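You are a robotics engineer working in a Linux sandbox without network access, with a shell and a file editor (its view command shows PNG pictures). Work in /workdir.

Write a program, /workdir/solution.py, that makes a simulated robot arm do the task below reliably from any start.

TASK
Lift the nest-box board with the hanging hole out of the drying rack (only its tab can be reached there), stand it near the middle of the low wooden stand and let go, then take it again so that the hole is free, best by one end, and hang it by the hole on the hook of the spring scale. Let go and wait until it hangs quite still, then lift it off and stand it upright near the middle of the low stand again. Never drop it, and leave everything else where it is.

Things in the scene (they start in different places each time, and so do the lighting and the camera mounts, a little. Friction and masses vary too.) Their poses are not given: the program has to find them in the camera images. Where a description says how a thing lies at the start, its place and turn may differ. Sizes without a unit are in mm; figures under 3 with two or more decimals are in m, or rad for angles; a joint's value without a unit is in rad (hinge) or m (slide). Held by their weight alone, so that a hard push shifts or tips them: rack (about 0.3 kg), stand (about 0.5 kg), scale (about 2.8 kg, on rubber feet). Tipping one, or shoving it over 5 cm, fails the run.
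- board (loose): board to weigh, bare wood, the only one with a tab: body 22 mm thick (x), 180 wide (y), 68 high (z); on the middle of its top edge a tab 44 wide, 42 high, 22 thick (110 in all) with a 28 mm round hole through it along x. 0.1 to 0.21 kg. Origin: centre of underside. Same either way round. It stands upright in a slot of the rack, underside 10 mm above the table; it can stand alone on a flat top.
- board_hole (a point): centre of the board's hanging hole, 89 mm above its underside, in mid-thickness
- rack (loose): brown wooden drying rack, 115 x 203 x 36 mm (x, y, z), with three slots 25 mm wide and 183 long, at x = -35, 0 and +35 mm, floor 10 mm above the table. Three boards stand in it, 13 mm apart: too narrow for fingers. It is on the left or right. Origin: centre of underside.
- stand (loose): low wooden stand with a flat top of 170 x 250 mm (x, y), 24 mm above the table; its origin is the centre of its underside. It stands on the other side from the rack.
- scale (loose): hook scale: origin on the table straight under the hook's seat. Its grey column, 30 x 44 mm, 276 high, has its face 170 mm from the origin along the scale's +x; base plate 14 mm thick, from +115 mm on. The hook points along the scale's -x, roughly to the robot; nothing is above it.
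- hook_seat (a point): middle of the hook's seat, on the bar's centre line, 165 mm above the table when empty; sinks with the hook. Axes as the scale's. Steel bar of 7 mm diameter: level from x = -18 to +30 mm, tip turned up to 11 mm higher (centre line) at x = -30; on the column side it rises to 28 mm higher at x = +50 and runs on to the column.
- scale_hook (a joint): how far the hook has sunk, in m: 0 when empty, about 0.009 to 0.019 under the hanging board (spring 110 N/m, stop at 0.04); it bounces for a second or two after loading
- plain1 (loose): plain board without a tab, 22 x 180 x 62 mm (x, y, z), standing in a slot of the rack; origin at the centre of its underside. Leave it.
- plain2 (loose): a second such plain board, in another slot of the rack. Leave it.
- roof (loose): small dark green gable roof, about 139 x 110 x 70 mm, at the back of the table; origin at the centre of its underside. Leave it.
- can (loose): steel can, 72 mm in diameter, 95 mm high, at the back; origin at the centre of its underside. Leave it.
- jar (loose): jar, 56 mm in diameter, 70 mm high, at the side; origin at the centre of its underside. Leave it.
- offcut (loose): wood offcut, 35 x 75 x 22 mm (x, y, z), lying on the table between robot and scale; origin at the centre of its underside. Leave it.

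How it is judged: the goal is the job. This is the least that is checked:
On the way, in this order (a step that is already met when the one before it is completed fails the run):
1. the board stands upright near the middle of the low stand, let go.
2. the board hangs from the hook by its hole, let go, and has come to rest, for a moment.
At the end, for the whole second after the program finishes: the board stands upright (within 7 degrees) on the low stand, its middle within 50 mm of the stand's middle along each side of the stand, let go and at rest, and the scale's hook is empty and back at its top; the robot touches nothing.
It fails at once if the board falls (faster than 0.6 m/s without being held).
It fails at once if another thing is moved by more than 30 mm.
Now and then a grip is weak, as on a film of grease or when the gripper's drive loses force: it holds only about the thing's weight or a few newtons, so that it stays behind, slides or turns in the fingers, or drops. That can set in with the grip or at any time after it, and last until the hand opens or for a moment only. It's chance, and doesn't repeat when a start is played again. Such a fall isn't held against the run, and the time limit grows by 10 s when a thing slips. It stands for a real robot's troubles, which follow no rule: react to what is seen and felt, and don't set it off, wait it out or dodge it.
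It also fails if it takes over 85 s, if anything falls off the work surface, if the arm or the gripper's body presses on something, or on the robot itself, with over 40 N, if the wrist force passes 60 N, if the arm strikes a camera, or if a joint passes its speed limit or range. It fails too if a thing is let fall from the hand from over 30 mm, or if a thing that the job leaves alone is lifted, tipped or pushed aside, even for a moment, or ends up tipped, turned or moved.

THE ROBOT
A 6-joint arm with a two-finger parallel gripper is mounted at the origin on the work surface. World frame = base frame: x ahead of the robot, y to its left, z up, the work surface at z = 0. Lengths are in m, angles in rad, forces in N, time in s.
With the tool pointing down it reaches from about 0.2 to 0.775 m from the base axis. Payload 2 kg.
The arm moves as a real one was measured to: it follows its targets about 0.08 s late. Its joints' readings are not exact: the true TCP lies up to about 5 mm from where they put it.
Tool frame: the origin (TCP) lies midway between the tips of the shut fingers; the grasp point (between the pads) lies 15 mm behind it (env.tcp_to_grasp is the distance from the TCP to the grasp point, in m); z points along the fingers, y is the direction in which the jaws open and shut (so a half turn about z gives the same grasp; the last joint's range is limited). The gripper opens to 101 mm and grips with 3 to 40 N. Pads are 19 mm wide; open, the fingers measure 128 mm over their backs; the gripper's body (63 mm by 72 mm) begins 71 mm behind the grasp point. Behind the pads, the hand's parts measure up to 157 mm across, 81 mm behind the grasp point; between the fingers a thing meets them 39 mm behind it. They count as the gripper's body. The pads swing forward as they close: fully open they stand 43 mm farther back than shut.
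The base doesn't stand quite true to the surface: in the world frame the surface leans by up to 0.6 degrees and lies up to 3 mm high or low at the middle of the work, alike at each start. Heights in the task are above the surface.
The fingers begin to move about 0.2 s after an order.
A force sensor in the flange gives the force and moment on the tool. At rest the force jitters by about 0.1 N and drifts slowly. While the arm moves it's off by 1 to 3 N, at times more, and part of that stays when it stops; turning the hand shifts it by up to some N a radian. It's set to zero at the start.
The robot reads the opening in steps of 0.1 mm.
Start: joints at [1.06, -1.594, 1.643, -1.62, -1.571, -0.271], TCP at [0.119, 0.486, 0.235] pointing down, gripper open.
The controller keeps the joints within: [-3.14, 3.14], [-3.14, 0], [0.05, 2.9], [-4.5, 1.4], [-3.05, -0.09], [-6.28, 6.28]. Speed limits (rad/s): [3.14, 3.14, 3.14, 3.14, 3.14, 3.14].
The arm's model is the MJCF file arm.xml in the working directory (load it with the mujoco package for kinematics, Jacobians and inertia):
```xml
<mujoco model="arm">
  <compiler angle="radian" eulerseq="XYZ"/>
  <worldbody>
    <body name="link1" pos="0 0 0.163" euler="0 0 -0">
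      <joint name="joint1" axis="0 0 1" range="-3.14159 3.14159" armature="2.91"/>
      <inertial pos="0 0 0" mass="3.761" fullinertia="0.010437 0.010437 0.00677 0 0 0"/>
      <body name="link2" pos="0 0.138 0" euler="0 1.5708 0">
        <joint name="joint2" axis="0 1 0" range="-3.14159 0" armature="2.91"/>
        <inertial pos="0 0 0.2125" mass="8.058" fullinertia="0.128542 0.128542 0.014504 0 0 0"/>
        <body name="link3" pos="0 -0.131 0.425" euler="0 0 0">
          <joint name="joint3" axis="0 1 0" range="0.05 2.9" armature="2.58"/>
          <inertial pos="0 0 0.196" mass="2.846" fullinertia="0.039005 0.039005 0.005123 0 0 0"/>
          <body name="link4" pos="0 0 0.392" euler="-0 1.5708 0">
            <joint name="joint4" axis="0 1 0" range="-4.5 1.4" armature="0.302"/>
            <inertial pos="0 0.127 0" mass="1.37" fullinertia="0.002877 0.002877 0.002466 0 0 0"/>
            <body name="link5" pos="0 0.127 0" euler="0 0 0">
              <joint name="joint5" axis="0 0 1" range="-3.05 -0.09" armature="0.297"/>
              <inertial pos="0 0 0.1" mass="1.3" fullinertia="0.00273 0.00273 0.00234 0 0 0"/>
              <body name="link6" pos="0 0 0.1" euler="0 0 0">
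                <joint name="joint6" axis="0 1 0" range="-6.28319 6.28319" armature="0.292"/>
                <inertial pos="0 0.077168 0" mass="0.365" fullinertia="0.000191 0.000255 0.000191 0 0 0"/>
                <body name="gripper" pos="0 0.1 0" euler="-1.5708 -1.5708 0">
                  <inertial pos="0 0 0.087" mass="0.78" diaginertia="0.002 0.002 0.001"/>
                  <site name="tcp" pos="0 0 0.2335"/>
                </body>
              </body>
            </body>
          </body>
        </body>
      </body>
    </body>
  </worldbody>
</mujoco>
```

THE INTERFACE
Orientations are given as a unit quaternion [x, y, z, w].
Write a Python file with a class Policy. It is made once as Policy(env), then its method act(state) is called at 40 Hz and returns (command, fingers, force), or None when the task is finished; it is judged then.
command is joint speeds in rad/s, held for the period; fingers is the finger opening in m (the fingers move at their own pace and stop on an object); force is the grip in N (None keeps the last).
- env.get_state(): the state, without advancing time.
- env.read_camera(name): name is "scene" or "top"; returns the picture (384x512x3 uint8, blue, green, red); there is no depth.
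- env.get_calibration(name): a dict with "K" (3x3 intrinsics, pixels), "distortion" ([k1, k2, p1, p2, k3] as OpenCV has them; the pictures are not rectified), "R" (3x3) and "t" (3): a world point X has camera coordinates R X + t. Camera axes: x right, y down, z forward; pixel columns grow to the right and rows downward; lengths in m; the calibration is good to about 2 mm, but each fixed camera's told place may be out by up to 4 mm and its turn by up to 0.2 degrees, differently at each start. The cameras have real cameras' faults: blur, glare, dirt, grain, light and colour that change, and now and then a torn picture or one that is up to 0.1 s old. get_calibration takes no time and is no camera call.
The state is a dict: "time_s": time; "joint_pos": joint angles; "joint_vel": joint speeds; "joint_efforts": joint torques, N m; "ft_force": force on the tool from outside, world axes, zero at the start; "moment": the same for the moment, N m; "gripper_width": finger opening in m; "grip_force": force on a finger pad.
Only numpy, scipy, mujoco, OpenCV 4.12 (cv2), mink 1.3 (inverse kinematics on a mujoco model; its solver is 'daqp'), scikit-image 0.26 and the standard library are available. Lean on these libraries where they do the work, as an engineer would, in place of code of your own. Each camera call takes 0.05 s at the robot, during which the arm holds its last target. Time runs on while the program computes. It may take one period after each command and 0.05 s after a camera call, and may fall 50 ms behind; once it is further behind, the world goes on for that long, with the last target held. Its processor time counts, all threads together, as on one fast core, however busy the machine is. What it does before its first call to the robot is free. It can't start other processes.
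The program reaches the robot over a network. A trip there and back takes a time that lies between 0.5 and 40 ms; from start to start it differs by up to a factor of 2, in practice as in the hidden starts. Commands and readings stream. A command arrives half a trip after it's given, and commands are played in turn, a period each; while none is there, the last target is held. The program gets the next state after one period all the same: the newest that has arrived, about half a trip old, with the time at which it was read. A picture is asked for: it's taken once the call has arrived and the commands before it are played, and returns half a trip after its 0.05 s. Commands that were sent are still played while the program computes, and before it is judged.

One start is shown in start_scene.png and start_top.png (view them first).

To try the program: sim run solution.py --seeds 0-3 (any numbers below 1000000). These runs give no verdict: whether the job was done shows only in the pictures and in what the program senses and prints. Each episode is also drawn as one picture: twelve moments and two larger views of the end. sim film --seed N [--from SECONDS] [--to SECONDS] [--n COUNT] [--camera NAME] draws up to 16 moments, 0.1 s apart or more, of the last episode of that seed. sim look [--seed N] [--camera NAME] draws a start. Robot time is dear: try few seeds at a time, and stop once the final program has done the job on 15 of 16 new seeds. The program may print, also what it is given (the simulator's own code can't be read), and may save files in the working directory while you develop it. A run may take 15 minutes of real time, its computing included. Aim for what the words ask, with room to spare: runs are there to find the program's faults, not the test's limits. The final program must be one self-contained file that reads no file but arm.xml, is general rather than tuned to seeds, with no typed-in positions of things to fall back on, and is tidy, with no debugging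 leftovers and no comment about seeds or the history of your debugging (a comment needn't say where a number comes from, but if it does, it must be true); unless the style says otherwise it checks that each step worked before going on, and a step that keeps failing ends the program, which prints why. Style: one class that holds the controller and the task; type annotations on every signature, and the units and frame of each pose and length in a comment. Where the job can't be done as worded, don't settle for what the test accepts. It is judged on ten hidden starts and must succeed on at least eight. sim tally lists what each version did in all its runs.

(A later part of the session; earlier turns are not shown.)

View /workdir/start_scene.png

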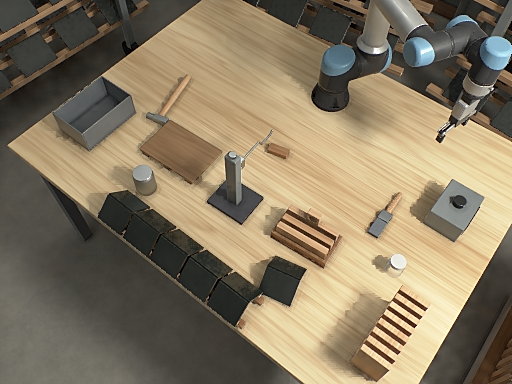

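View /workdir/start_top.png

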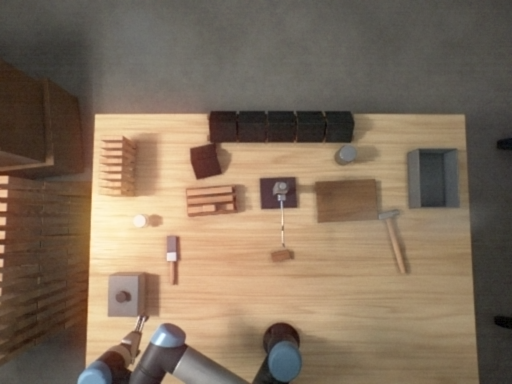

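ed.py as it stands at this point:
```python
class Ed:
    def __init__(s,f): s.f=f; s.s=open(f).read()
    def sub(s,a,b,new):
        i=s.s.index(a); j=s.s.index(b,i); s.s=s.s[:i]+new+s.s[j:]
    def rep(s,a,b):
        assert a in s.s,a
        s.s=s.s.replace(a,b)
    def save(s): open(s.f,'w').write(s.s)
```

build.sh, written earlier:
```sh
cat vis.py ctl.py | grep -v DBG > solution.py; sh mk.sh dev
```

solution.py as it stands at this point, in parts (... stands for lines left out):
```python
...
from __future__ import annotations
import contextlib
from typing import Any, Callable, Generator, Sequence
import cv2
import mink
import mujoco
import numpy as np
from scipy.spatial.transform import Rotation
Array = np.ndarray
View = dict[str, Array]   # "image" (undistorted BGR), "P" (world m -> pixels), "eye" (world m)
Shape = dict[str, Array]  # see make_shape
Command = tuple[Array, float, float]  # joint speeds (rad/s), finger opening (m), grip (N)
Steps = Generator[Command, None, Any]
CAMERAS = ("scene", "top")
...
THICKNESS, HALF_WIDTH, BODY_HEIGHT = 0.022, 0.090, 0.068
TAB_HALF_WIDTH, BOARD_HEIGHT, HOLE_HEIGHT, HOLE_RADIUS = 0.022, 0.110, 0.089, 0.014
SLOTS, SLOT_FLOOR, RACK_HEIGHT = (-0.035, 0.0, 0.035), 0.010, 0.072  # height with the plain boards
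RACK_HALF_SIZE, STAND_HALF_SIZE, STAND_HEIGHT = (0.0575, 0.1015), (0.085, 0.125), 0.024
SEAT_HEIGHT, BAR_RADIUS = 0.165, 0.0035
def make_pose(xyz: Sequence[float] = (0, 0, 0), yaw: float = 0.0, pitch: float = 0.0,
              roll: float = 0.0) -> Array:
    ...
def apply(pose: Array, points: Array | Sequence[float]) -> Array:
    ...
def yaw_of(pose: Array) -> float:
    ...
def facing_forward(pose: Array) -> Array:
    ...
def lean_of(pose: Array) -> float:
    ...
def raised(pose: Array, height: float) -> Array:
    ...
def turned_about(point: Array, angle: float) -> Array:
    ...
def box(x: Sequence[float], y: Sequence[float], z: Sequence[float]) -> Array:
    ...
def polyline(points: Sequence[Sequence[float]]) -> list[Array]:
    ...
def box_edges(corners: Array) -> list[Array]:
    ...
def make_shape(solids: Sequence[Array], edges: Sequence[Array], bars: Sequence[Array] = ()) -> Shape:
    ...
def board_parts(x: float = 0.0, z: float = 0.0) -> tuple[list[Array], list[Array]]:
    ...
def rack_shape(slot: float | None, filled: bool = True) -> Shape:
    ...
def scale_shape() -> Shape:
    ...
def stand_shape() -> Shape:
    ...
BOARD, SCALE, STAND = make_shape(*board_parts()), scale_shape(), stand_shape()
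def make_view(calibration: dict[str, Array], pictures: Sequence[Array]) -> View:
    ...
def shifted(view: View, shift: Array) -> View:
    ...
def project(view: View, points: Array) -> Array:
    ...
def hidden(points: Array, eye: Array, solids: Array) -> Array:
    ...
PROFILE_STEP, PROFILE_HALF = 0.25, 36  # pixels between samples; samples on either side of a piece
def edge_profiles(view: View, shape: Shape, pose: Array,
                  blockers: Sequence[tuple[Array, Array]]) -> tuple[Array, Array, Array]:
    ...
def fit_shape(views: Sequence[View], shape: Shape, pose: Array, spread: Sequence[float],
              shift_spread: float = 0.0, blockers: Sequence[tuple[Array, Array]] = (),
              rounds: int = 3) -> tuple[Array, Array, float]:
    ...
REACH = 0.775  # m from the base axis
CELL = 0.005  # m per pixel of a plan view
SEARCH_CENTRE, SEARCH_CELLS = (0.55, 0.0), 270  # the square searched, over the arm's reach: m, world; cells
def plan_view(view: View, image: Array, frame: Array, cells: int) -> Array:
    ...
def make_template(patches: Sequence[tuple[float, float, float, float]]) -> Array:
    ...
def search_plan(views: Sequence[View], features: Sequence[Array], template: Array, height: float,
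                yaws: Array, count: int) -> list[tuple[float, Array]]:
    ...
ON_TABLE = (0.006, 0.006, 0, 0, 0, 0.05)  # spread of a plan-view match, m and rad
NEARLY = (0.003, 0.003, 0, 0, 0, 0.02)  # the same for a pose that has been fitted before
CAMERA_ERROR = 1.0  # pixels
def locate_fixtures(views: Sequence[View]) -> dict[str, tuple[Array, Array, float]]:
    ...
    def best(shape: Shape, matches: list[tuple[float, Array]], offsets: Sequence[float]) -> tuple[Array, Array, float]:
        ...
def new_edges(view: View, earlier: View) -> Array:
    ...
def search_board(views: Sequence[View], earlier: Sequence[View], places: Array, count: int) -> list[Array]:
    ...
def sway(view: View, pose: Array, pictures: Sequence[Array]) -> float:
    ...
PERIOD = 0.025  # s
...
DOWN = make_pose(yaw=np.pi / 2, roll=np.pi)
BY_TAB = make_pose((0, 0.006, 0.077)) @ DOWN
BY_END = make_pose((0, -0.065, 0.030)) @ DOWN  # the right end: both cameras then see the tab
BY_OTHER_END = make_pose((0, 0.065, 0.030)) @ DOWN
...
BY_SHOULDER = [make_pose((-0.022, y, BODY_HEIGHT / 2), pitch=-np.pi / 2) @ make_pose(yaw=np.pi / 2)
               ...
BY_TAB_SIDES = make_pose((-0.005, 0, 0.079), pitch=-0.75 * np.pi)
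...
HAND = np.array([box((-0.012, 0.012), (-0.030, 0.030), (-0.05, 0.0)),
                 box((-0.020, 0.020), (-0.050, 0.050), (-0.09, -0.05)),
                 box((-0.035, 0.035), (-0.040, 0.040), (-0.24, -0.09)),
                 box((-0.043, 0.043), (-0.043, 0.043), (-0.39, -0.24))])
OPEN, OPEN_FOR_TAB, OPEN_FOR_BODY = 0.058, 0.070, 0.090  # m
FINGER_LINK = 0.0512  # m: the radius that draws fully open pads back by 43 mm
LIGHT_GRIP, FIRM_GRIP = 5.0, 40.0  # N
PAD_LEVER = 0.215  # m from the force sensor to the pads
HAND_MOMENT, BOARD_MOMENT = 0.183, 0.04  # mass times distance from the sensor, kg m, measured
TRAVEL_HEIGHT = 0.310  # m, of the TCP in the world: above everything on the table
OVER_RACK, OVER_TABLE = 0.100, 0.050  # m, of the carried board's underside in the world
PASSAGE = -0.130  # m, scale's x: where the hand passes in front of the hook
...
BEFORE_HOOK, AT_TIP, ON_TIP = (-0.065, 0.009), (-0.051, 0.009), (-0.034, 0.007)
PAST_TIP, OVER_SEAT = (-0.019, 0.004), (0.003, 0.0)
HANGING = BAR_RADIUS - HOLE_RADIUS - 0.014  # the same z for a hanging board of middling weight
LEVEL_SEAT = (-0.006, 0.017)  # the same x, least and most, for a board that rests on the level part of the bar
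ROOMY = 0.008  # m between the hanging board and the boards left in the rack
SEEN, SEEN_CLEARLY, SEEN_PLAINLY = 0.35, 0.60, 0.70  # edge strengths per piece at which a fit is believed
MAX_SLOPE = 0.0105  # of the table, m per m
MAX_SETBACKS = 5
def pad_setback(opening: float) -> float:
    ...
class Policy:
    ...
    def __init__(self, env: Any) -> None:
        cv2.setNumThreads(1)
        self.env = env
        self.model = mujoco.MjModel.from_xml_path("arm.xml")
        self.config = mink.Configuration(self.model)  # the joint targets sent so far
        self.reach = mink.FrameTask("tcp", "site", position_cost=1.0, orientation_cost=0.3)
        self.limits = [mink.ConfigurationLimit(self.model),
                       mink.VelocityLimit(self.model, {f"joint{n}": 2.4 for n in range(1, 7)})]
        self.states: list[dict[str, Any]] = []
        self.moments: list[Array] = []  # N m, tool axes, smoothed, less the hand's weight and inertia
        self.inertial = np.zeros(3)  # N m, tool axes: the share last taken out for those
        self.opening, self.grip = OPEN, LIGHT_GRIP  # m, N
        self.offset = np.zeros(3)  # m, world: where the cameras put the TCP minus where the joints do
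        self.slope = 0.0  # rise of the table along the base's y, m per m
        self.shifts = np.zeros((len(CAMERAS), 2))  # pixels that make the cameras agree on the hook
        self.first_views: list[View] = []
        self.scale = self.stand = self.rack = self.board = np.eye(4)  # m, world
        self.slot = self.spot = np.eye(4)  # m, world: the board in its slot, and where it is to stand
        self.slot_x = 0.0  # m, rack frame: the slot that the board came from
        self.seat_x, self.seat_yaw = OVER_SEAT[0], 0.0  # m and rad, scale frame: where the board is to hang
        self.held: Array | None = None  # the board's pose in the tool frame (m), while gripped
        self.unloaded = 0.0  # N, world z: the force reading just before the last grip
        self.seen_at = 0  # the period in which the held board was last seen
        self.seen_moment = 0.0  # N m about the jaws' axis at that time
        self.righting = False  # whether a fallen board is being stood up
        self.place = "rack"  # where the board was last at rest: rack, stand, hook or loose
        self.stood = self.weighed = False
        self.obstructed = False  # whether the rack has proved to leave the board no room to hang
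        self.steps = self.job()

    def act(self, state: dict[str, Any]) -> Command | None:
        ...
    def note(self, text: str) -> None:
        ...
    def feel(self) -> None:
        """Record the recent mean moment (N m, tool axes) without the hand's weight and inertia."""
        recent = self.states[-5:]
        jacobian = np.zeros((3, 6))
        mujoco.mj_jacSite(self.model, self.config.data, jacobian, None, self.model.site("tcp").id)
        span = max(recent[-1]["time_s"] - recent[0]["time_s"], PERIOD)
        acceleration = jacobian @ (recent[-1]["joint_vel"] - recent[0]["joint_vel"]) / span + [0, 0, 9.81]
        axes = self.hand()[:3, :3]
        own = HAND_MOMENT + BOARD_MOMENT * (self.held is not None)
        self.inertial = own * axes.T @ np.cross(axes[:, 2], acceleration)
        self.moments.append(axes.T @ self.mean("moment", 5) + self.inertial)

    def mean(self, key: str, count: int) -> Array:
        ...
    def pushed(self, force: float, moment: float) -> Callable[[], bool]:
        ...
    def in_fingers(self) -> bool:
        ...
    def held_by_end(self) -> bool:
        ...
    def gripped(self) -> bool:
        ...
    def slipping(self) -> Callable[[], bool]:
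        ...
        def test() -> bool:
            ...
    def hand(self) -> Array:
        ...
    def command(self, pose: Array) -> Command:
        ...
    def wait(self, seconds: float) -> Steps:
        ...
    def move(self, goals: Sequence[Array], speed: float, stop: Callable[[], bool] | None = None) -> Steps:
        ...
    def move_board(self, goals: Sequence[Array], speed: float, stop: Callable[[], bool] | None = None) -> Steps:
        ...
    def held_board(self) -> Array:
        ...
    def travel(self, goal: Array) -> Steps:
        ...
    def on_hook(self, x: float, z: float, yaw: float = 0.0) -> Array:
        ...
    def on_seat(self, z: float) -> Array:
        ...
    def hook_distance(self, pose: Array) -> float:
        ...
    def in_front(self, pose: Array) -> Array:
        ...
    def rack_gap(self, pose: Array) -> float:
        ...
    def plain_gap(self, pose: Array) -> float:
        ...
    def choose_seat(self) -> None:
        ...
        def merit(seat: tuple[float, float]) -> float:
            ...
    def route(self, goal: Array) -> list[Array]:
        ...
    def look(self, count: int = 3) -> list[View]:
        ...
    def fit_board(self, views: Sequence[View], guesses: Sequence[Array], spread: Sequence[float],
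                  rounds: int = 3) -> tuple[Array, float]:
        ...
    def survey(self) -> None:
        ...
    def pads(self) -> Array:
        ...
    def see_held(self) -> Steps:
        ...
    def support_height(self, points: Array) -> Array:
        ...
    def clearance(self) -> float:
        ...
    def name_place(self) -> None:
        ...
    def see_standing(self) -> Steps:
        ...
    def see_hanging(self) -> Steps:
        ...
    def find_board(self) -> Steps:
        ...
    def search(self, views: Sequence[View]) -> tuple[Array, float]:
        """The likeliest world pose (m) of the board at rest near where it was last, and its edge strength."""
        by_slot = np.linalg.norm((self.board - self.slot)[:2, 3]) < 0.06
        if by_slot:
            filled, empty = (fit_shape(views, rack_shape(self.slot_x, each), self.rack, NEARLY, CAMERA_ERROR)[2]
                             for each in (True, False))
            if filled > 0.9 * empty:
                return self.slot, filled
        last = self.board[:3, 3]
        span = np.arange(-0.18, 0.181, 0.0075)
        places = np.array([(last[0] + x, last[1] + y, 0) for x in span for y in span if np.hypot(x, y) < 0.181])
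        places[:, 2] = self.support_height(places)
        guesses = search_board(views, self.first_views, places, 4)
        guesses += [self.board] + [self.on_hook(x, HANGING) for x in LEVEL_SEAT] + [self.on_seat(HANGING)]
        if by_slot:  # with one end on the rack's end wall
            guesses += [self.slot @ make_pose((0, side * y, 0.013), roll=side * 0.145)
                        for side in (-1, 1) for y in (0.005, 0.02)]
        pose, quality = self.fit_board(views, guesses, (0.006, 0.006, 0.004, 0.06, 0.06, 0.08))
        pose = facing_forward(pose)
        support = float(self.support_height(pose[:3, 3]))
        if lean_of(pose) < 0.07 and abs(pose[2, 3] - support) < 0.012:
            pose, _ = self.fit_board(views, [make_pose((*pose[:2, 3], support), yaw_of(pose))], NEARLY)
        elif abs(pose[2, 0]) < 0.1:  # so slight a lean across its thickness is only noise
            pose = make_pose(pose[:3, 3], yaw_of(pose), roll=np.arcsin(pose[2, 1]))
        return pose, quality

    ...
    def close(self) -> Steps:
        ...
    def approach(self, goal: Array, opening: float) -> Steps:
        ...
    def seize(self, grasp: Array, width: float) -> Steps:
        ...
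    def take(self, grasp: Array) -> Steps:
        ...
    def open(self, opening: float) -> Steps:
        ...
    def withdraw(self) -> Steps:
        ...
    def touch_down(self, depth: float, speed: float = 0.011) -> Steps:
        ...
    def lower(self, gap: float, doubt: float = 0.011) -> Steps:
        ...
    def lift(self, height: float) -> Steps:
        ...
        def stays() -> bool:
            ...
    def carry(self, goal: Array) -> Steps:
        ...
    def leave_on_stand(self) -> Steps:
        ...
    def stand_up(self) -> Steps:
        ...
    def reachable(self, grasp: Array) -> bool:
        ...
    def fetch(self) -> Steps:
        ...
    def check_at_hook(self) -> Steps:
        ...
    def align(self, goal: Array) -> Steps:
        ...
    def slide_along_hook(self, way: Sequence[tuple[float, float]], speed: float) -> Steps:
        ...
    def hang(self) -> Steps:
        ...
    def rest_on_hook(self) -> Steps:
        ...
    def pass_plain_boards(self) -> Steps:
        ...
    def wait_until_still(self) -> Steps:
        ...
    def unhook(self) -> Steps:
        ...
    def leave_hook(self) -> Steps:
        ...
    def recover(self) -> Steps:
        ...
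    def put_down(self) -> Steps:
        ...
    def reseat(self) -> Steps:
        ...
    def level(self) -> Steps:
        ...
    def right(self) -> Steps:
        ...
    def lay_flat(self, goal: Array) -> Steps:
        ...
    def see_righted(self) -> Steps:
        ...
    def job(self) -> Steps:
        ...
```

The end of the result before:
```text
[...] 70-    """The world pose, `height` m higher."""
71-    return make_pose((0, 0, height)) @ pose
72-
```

```bash
cd /workdir && python - <<'E'
from ed import Ed
e=Ed('ctl.py')
e.rep('''        pose = facing_forward(pose)
        support =''','''        if not by_slot and self.fit_board(self.first_views, [pose], NEARLY, 1)[1] > 0.85 * quality:
            return pose, 0.0  # those edges were there from the start
        pose = facing_forward(pose)
        support =''')
e.save()
E
sh build.sh; sim run dev.py --seeds 2001-2002 2>&1 | cut -c1-170
```

```text
seed 2001: ran (57.5 s, 2.16 s of it while the program computed)
  peaks (forces smoothed over 0.04 s; joint_speed as a share of its limit): {'wrist_N': 10.89, 'joint_speed': 0.58}
  printed:
      0.0 s  DBG seat -0.009 -0.20 gap 0.0065
      7.1 s  DBG closed [-0.  -0.1 -0. ] w 0.0212 f 34.5
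     12.8 s  DBG held q 1.01 slip q 1.03 slide [-0.8 -6.8  0.1] turn -0.0
     14.5 s  DBG lower felt True z 0.0289
     14.5 s  DBG slope 0.0088
     15.8 s  DBG standing q 0.91 [-1.8 -0.6  2.2] lean 0.6
     15.8 s  the board stands on the stand
     19.3 s  DBG closed [ 0.  -0.1 -0. ] w 0.0212 f 34.7
     20.9 s  DBG held q 1.21 slip q 1.22 slide [-2.2  0.3  1.5] turn -0.2
     23.0 s  DBG suspect
     24.0 s  DBG held q 1.21 slip q 1.24 slide [2.6 4.4 0.4] turn 0.1
     25.0 s  DBG suspect
     25.9 s  DBG held q 0.48 slip q 1.02 slide [-1.1 -2.1 -0.1] turn -10.3
     26.3 s  DBG suspect
     27.3 s  DBG held q 1.00 slip q 1.02 slide [0.3 0.9 0.2] turn 0.2
     27.7 s  DBG suspect
     28.7 s  DBG held q 1.02 slip q 1.03 slide [ 0.9 -0.1  0.9] turn 0.1
     30.8 s  DBG held q 0.91 slip q 0.91 slide [ 0.1 -0.   0.5] turn 0.1
     34.0 s  DBG held q 0.93 slip q 0.95 slide [0.1 0.3 0.9] turn 0.1
     39.2 s  DBG sway 0.007
     40.2 s  DBG sway 0.008
     41.3 s  DBG hanging q 1.08 [ -5.9   1.4 -23. ] lean 1.1 yaw -0.196
     41.3 s  the board hangs still
     44.5 s  DBG closed [ 0.   0.6 -0. ] w 0.0212 f 35.2
     46.2 s  DBG held q 0.89 slip q 0.89 slide [-0.9 -0.9  0.4] turn 0.1
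     52.5 s  DBG held q 1.17 slip q 1.20 slide [-0.5 -4.3  0.8] turn -0.1
     54.4 s  DBG lower felt True z 0.0262
     55.8 s  DBG standing q 1.01 [-0.1 -0.9  2.8] lean 0.9
     55.8 s  the board stands on the stand
     55.8 s  done
    data/r1799228076966365913.pkl
seed 2002: ran (50.19 s, 1.52 s of it while the program computed)
  peaks (forces smoothed over 0.04 s; joint_speed as a share of its limit): {'wrist_N': 10.86, 'joint_speed': 0.47}
  printed:
      0.0 s  DBG seat 0.011 0.00 gap 0.0097
      7.2 s  DBG closed [ 0.   2.9 -0. ] w 0.0212 f 34.4
     12.8 s  DBG held q 0.80 slip q 0.80 slide [-2.4 -4.9  0.3] turn -0.0
     14.5 s  DBG lower felt True z 0.0292
     14.5 s  DBG slope 0.0087
     15.8 s  DBG standing q 0.74 [-2.5  0.1  3.3] lean 0.3
     15.8 s  the board stands on the stand
     19.7 s  DBG closed [ 0. -0. -0.] w 0.0212 f 34.7
     21.3 s  DBG held q 1.03 slip q 1.04 slide [-3.8 -0.2  0.3] turn 0.0
     24.8 s  DBG held q 0.68 slip q 0.71 slide [0.8 2.  1.1] turn -0.1
     28.5 s  DBG held q 0.76 slip q 0.79 slide [ 0.9 -0.3  1.1] turn 0.0
     32.3 s  DBG sway 0.006
     33.4 s  DBG sway 0.001
     34.5 s  DBG hanging q 0.79 [ 10.8   1.4 -17.6] lean 0.4 yaw 0.002
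     34.5 s  the board hangs still
     37.4 s  DBG closed [ 0.   0.1 -0. ] w 0.0212 f 35.4
     39.0 s  DBG held q 0.71 slip q 0.71 slide [ 0.1 -0.1 -0.1] turn -0.0
     44.5 s  DBG held q 0.69 slip q 1.00 slide [ 0.2 -3.4  2.1] turn -6.7
     47.1 s  DBG lower felt True z 0.0305
     48.4 s  DBG standing q 1.01 [-2.2  0.   1.5] lean 0.2
     48.4 s  the board stands on the stand
     48.4 s  done
    data/r1799228066173304216.pkl
seed 2001 drawn, picture: /workdir/pics/film_88_2001.png
seed 2002 drawn, picture: /workdir/pics/film_88_2002.png
2 run
```

```bash
cd /workdir && sim film --seed 2001 --from 33 --to 48 --n 12; sim tally | tail -3
```

View /workdir/pics/film_88_2001.png

```text
picture: /workdir/pics/part_3_2001.png
version 20, solution.py: 8 runs, on seeds 2000-2007; peak wrist force 47 N, highest fall 1 mm, largest shift of a thing to be left alone 1 mm
version 21, dev.py: 2 runs, on seeds 2001-2002; peak wrist force 11 N, highest fall 0 mm, largest shift of a thing to be left alone 1 mm
The program as it stands hasn't run.
```

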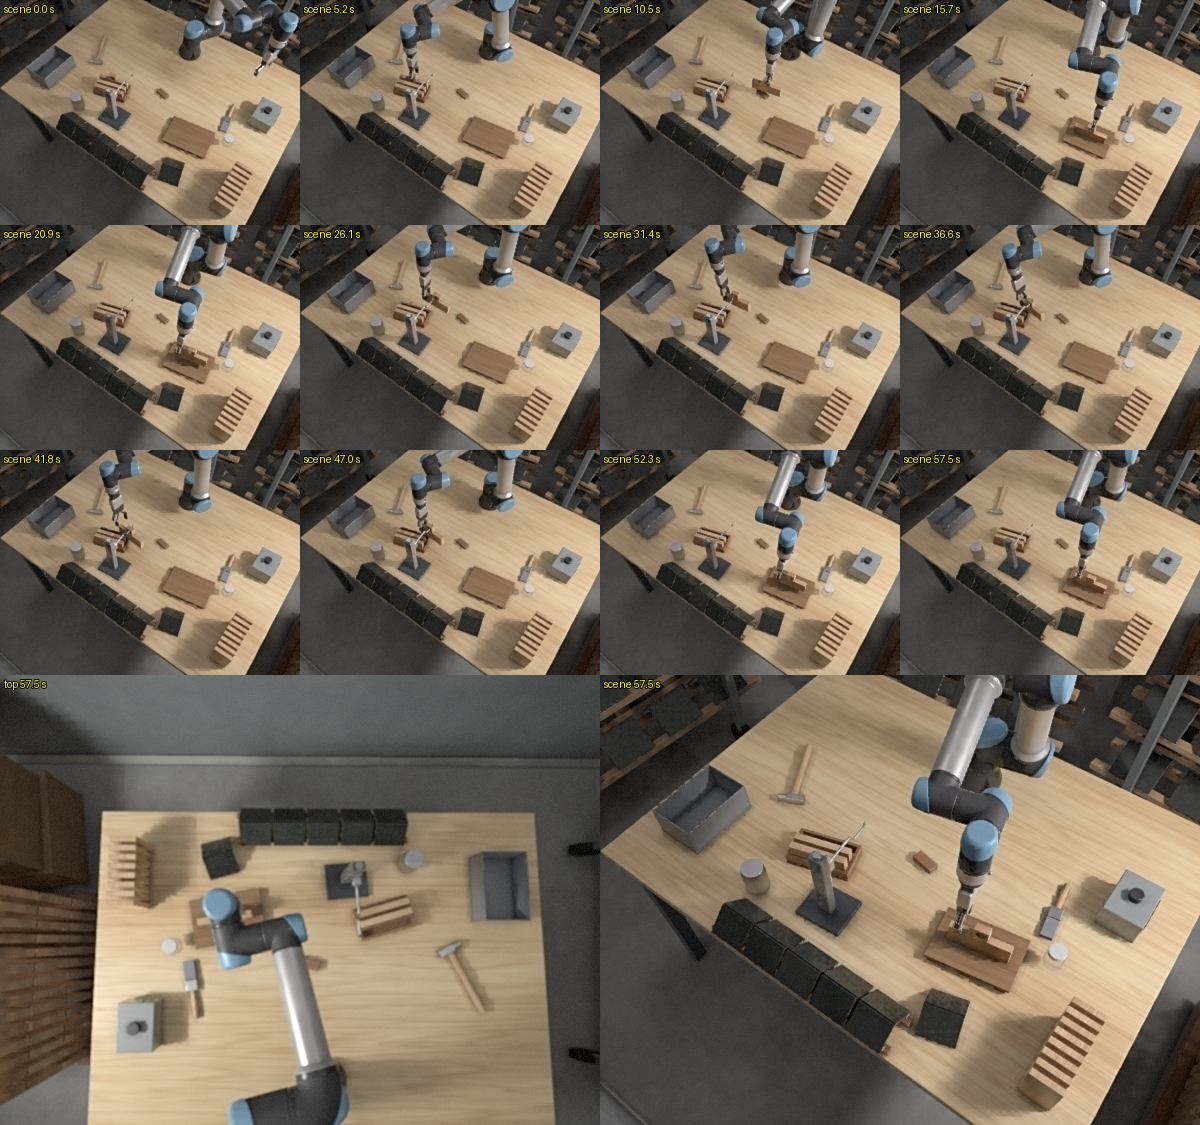

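```bash
cd /workdir && python plot.py data/r1799228076966365913.pkl 21 31
```

View /tmp/plot.png

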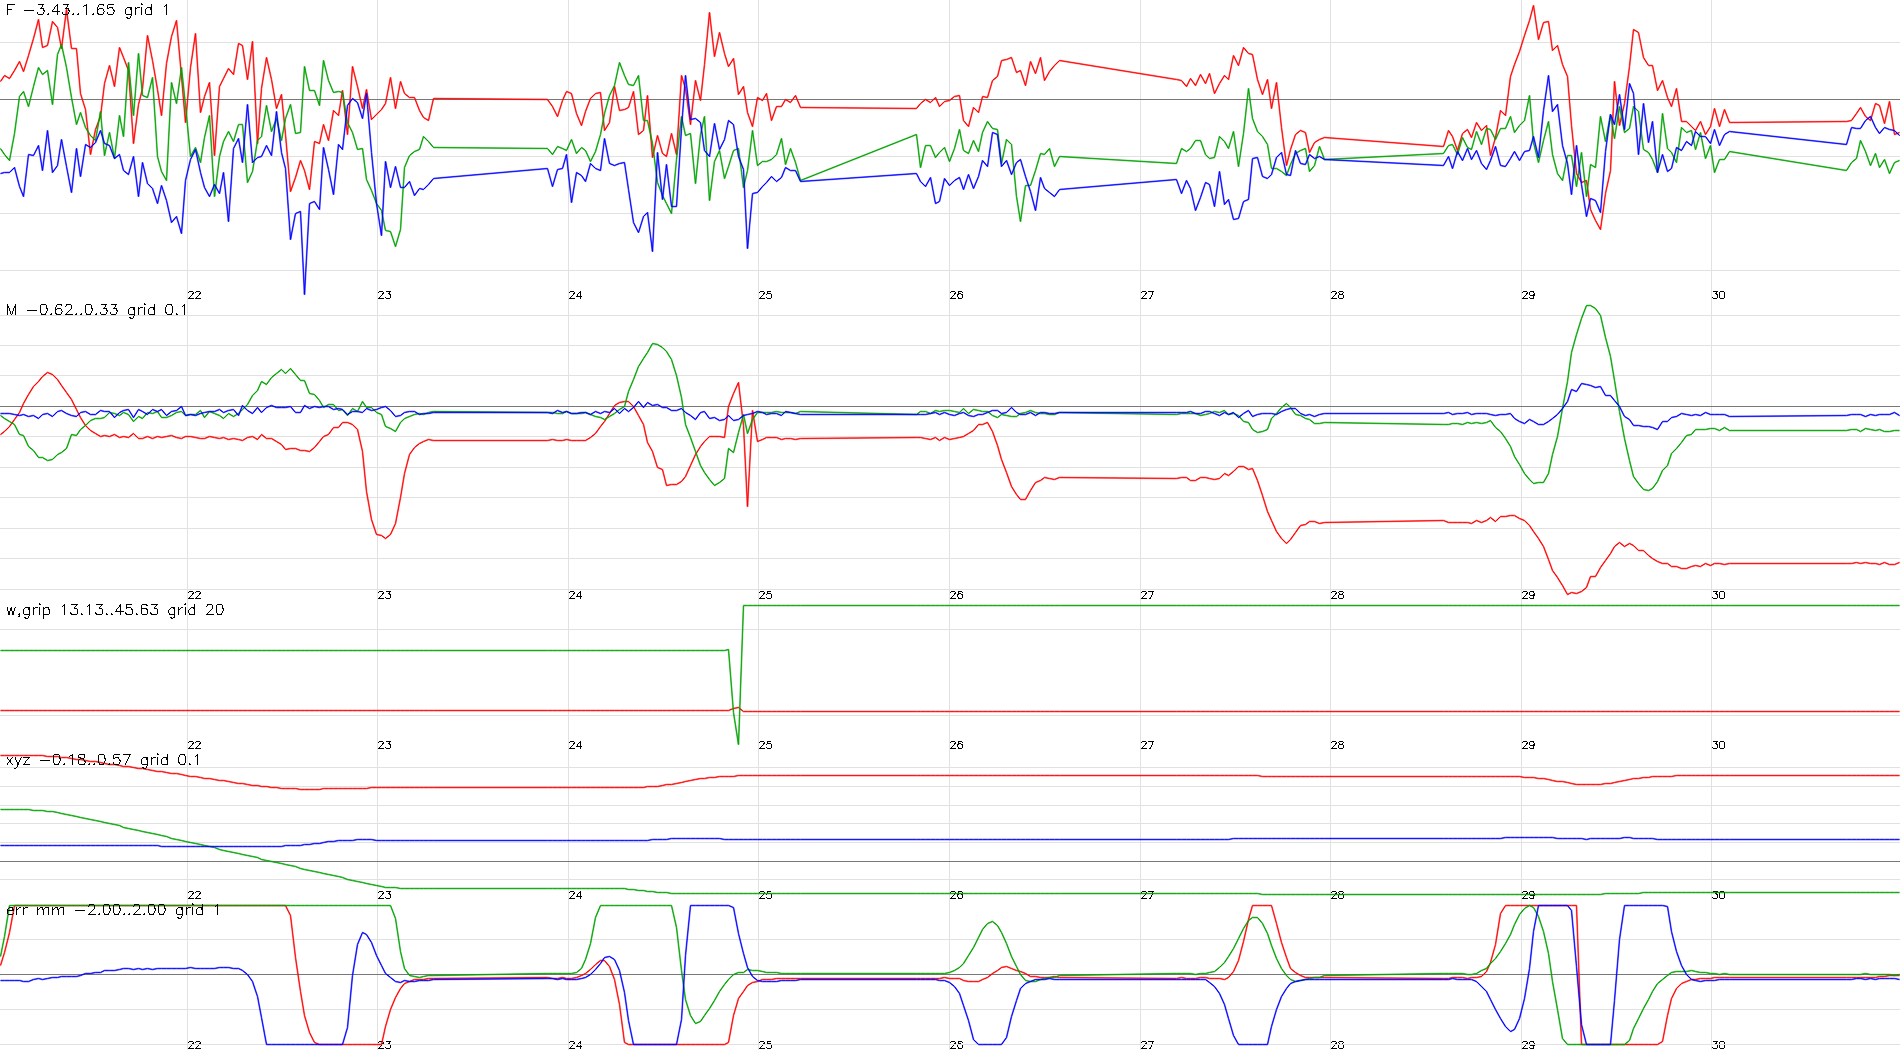

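```bash
cd /workdir && cat > t12.py <<'E'
import solution as m, numpy as np, pickle, mujoco, sys
mod=mujoco.MjModel.from_xml_path('arm.xml'); D=mujoco.MjData(mod)
d=pickle.load(open(sys.argv[1],'rb')); st=d['st']; t0,t1=map(float,sys.argv[2:4])
def fk(q):
    D.qpos[:]=q; mujoco.mj_kinematics(mod,D); mujoco.mj_comPos(mod,D); J=np.zeros((3,6)); mujoco.mj_jacSite(mod,D,J,None,0); return D.site_xmat[0].reshape(3,3).copy(),J
M=[];I=[]
for i in range(len(st)):
    r=st[max(0,i-4):i+1]; ax,J=fk(np.mean([s['joint_pos'] for s in r],0))
    a=J@(r[-1]['joint_vel']-r[0]['joint_vel'])/max(r[-1]['time_s']-r[0]['time_s'],.025)+[0,0,9.81]
    ine=.223*ax.T@np.cross(ax[:,2],a); M.append((ax.T@np.mean([s['moment'] for s in r],0)+ine)[1]); I.append(ine[1])
for i,s in enumerate(st):
    if t0<s['time_s']<t1 and i%3==0: print('%.2f old %.3f new %.3f ine %.2f'%(s['time_s'],d['moments'][i][1],M[i],I[i]))
E
python t12.py data/r1799228076966365913.pkl 22.2 30 | paste - - 
```

```text
22.24 old -0.160 new -0.161 ine -0.05	22.32 old -0.164 new -0.164 ine -0.05
22.39 old -0.168 new -0.163 ine -0.07	22.47 old -0.168 new -0.157 ine -0.06
22.54 old -0.160 new -0.147 ine -0.04	22.62 old -0.142 new -0.132 ine -0.01
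22.69 old -0.128 new -0.123 ine 0.01	22.77 old -0.116 new -0.111 ine -0.01
22.84 old -0.107 new -0.104 ine -0.04	22.92 old -0.104 new -0.104 ine -0.03
22.99 old -0.096 new -0.098 ine 0.16	23.07 old -0.109 new -0.111 ine 0.30
23.14 old -0.116 new -0.116 ine 0.24	23.22 old -0.128 new -0.127 ine 0.06
23.29 old -0.116 new -0.116 ine 0.00	23.94 old -0.113 new -0.112 ine -0.00
24.02 old -0.110 new -0.109 ine 0.00	24.09 old -0.114 new -0.113 ine -0.00
24.17 old -0.112 new -0.111 ine -0.01	24.24 old -0.111 new -0.111 ine -0.06
24.32 old -0.120 new -0.119 ine -0.12	24.39 old -0.117 new -0.115 ine -0.11
24.47 old -0.108 new -0.112 ine -0.02	24.54 old -0.099 new -0.113 ine 0.08
24.62 old -0.111 new -0.122 ine 0.12	24.69 old -0.127 new -0.126 ine 0.07
24.77 old -0.130 new -0.126 ine 0.01	24.84 old -0.103 new -0.100 ine -0.00
24.92 old -0.017 new -0.016 ine 0.00	24.99 old -0.097 new -0.096 ine -0.00
25.07 old -0.090 new -0.089 ine 0.00	25.14 old -0.105 new -0.104 ine 0.00
25.22 old -0.107 new -0.107 ine 0.00	25.88 old -0.107 new -0.106 ine 0.00
25.95 old -0.107 new -0.107 ine 0.00	26.02 old -0.103 new -0.104 ine 0.00
26.10 old -0.083 new -0.101 ine 0.00	26.18 old -0.018 new -0.075 ine 0.00
26.25 old 0.008 new -0.074 ine 0.00	26.32 old -0.058 new -0.114 ine 0.06
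26.40 old -0.126 new -0.146 ine 0.13	26.48 old -0.130 new -0.134 ine 0.14
26.55 old -0.115 new -0.115 ine 0.13	27.22 old -0.110 new -0.110 ine 0.13
27.29 old -0.114 new -0.113 ine 0.13	27.37 old -0.110 new -0.110 ine 0.13
27.44 old -0.099 new -0.108 ine 0.13	27.52 old -0.050 new -0.091 ine 0.13
27.59 old 0.004 new -0.074 ine 0.13	27.67 old -0.026 new -0.101 ine 0.16
27.74 old -0.104 new -0.141 ine 0.23	27.82 old -0.147 new -0.157 ine 0.27
27.89 old -0.135 new -0.137 ine 0.27	27.97 old -0.125 new -0.125 ine 0.26
28.64 old -0.123 new -0.122 ine 0.26	28.72 old -0.121 new -0.120 ine 0.26
28.79 old -0.120 new -0.121 ine 0.26	28.87 old -0.100 new -0.114 ine 0.26
28.94 old -0.067 new -0.104 ine 0.27	29.02 old -0.044 new -0.105 ine 0.27
29.09 old -0.054 new -0.122 ine 0.29	29.17 old -0.098 new -0.149 ine 0.34
29.24 old -0.150 new -0.169 ine 0.40	29.32 old -0.157 new -0.159 ine 0.43
29.39 old -0.132 new -0.145 ine 0.41	29.47 old -0.121 new -0.139 ine 0.36
29.54 old -0.135 new -0.140 ine 0.32	29.62 old -0.140 new -0.137 ine 0.33
29.69 old -0.135 new -0.133 ine 0.37	29.77 old -0.138 new -0.136 ine 0.39
29.84 old -0.140 new -0.139 ine 0.40	29.92 old -0.142 new -0.141 ine 0.39
29.99 old -0.135 new -0.134 ine 0.39
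```

```bash
cd /workdir && python - <<'E'
from ed import Ed
e=Ed('ctl.py')
e.rep('''        self.reach = mink''','''        self.sensed = mink.Configuration(self.model)  # the joints as lately read
        self.reach = mink''')
e.rep('''        jacobian = np.zeros((3, 6))
        mujoco.mj_jacSite(self.model, self.config.data,''','''        self.sensed.update(self.mean("joint_pos", 5))
        jacobian = np.zeros((3, 6))
        mujoco.mj_jacSite(self.model, self.sensed.data,''')
e.rep('''        axes = self.hand()[:3, :3]
        own''','''        axes = self.sensed.get_transform_frame_to_world("tcp", "site").rotation().as_matrix()
        own''')
e.save()
E
sh build.sh; awk 'length>120' solution.py; grep -c -i "dbg\|seed" solution.py; sim run solution.py --seeds 3000-3003 2>&1 | cut -c1-170
```

```text
0
seed 3000: ran (46.76 s, 1.47 s of it while the program computed)
  peaks (forces smoothed over 0.04 s; joint_speed as a share of its limit): {'wrist_N': 9.81, 'joint_speed': 0.44}
  printed:
     15.8 s  the board stands on the stand
     32.4 s  the board hangs still
     45.0 s  the board stands on the stand
     45.0 s  done
seed 3001: ran (50.75 s, 1.72 s of it while the program computed)
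  peaks (forces smoothed over 0.04 s; joint_speed as a share of its limit): {'wrist_N': 13.65, 'joint_speed': 0.73}
  printed:
     15.2 s  the board stands on the stand
     35.3 s  the board hangs still
     49.0 s  the board stands on the stand
     49.0 s  done
seed 3002: ran (46.85 s, 1.52 s of it while the program computed)
  peaks (forces smoothed over 0.04 s; joint_speed as a share of its limit): {'wrist_N': 9.9, 'joint_speed': 0.49}
  printed:
     16.2 s  the board stands on the stand
     33.1 s  the board hangs still
     45.1 s  the board stands on the stand
     45.1 s  done
seed 3003: ran (44.11 s, 1.53 s of it while the program computed)
  peaks (forces smoothed over 0.04 s; joint_speed as a share of its limit): {'wrist_N': 18.22, 'joint_speed': 0.73}
  printed:
     14.7 s  the board stands on the stand
     30.6 s  the board hangs still
     42.4 s  the board stands on the stand
     42.4 s  done
seed 3000 drawn, picture: /workdir/pics/film_92_3000.png
seed 3001 drawn, picture: /workdir/pics/film_92_3001.png
seed 3002 drawn, picture: /workdir/pics/film_92_3002.png
seed 3003 drawn, picture: /workdir/pics/film_92_3003.png
4 run
```

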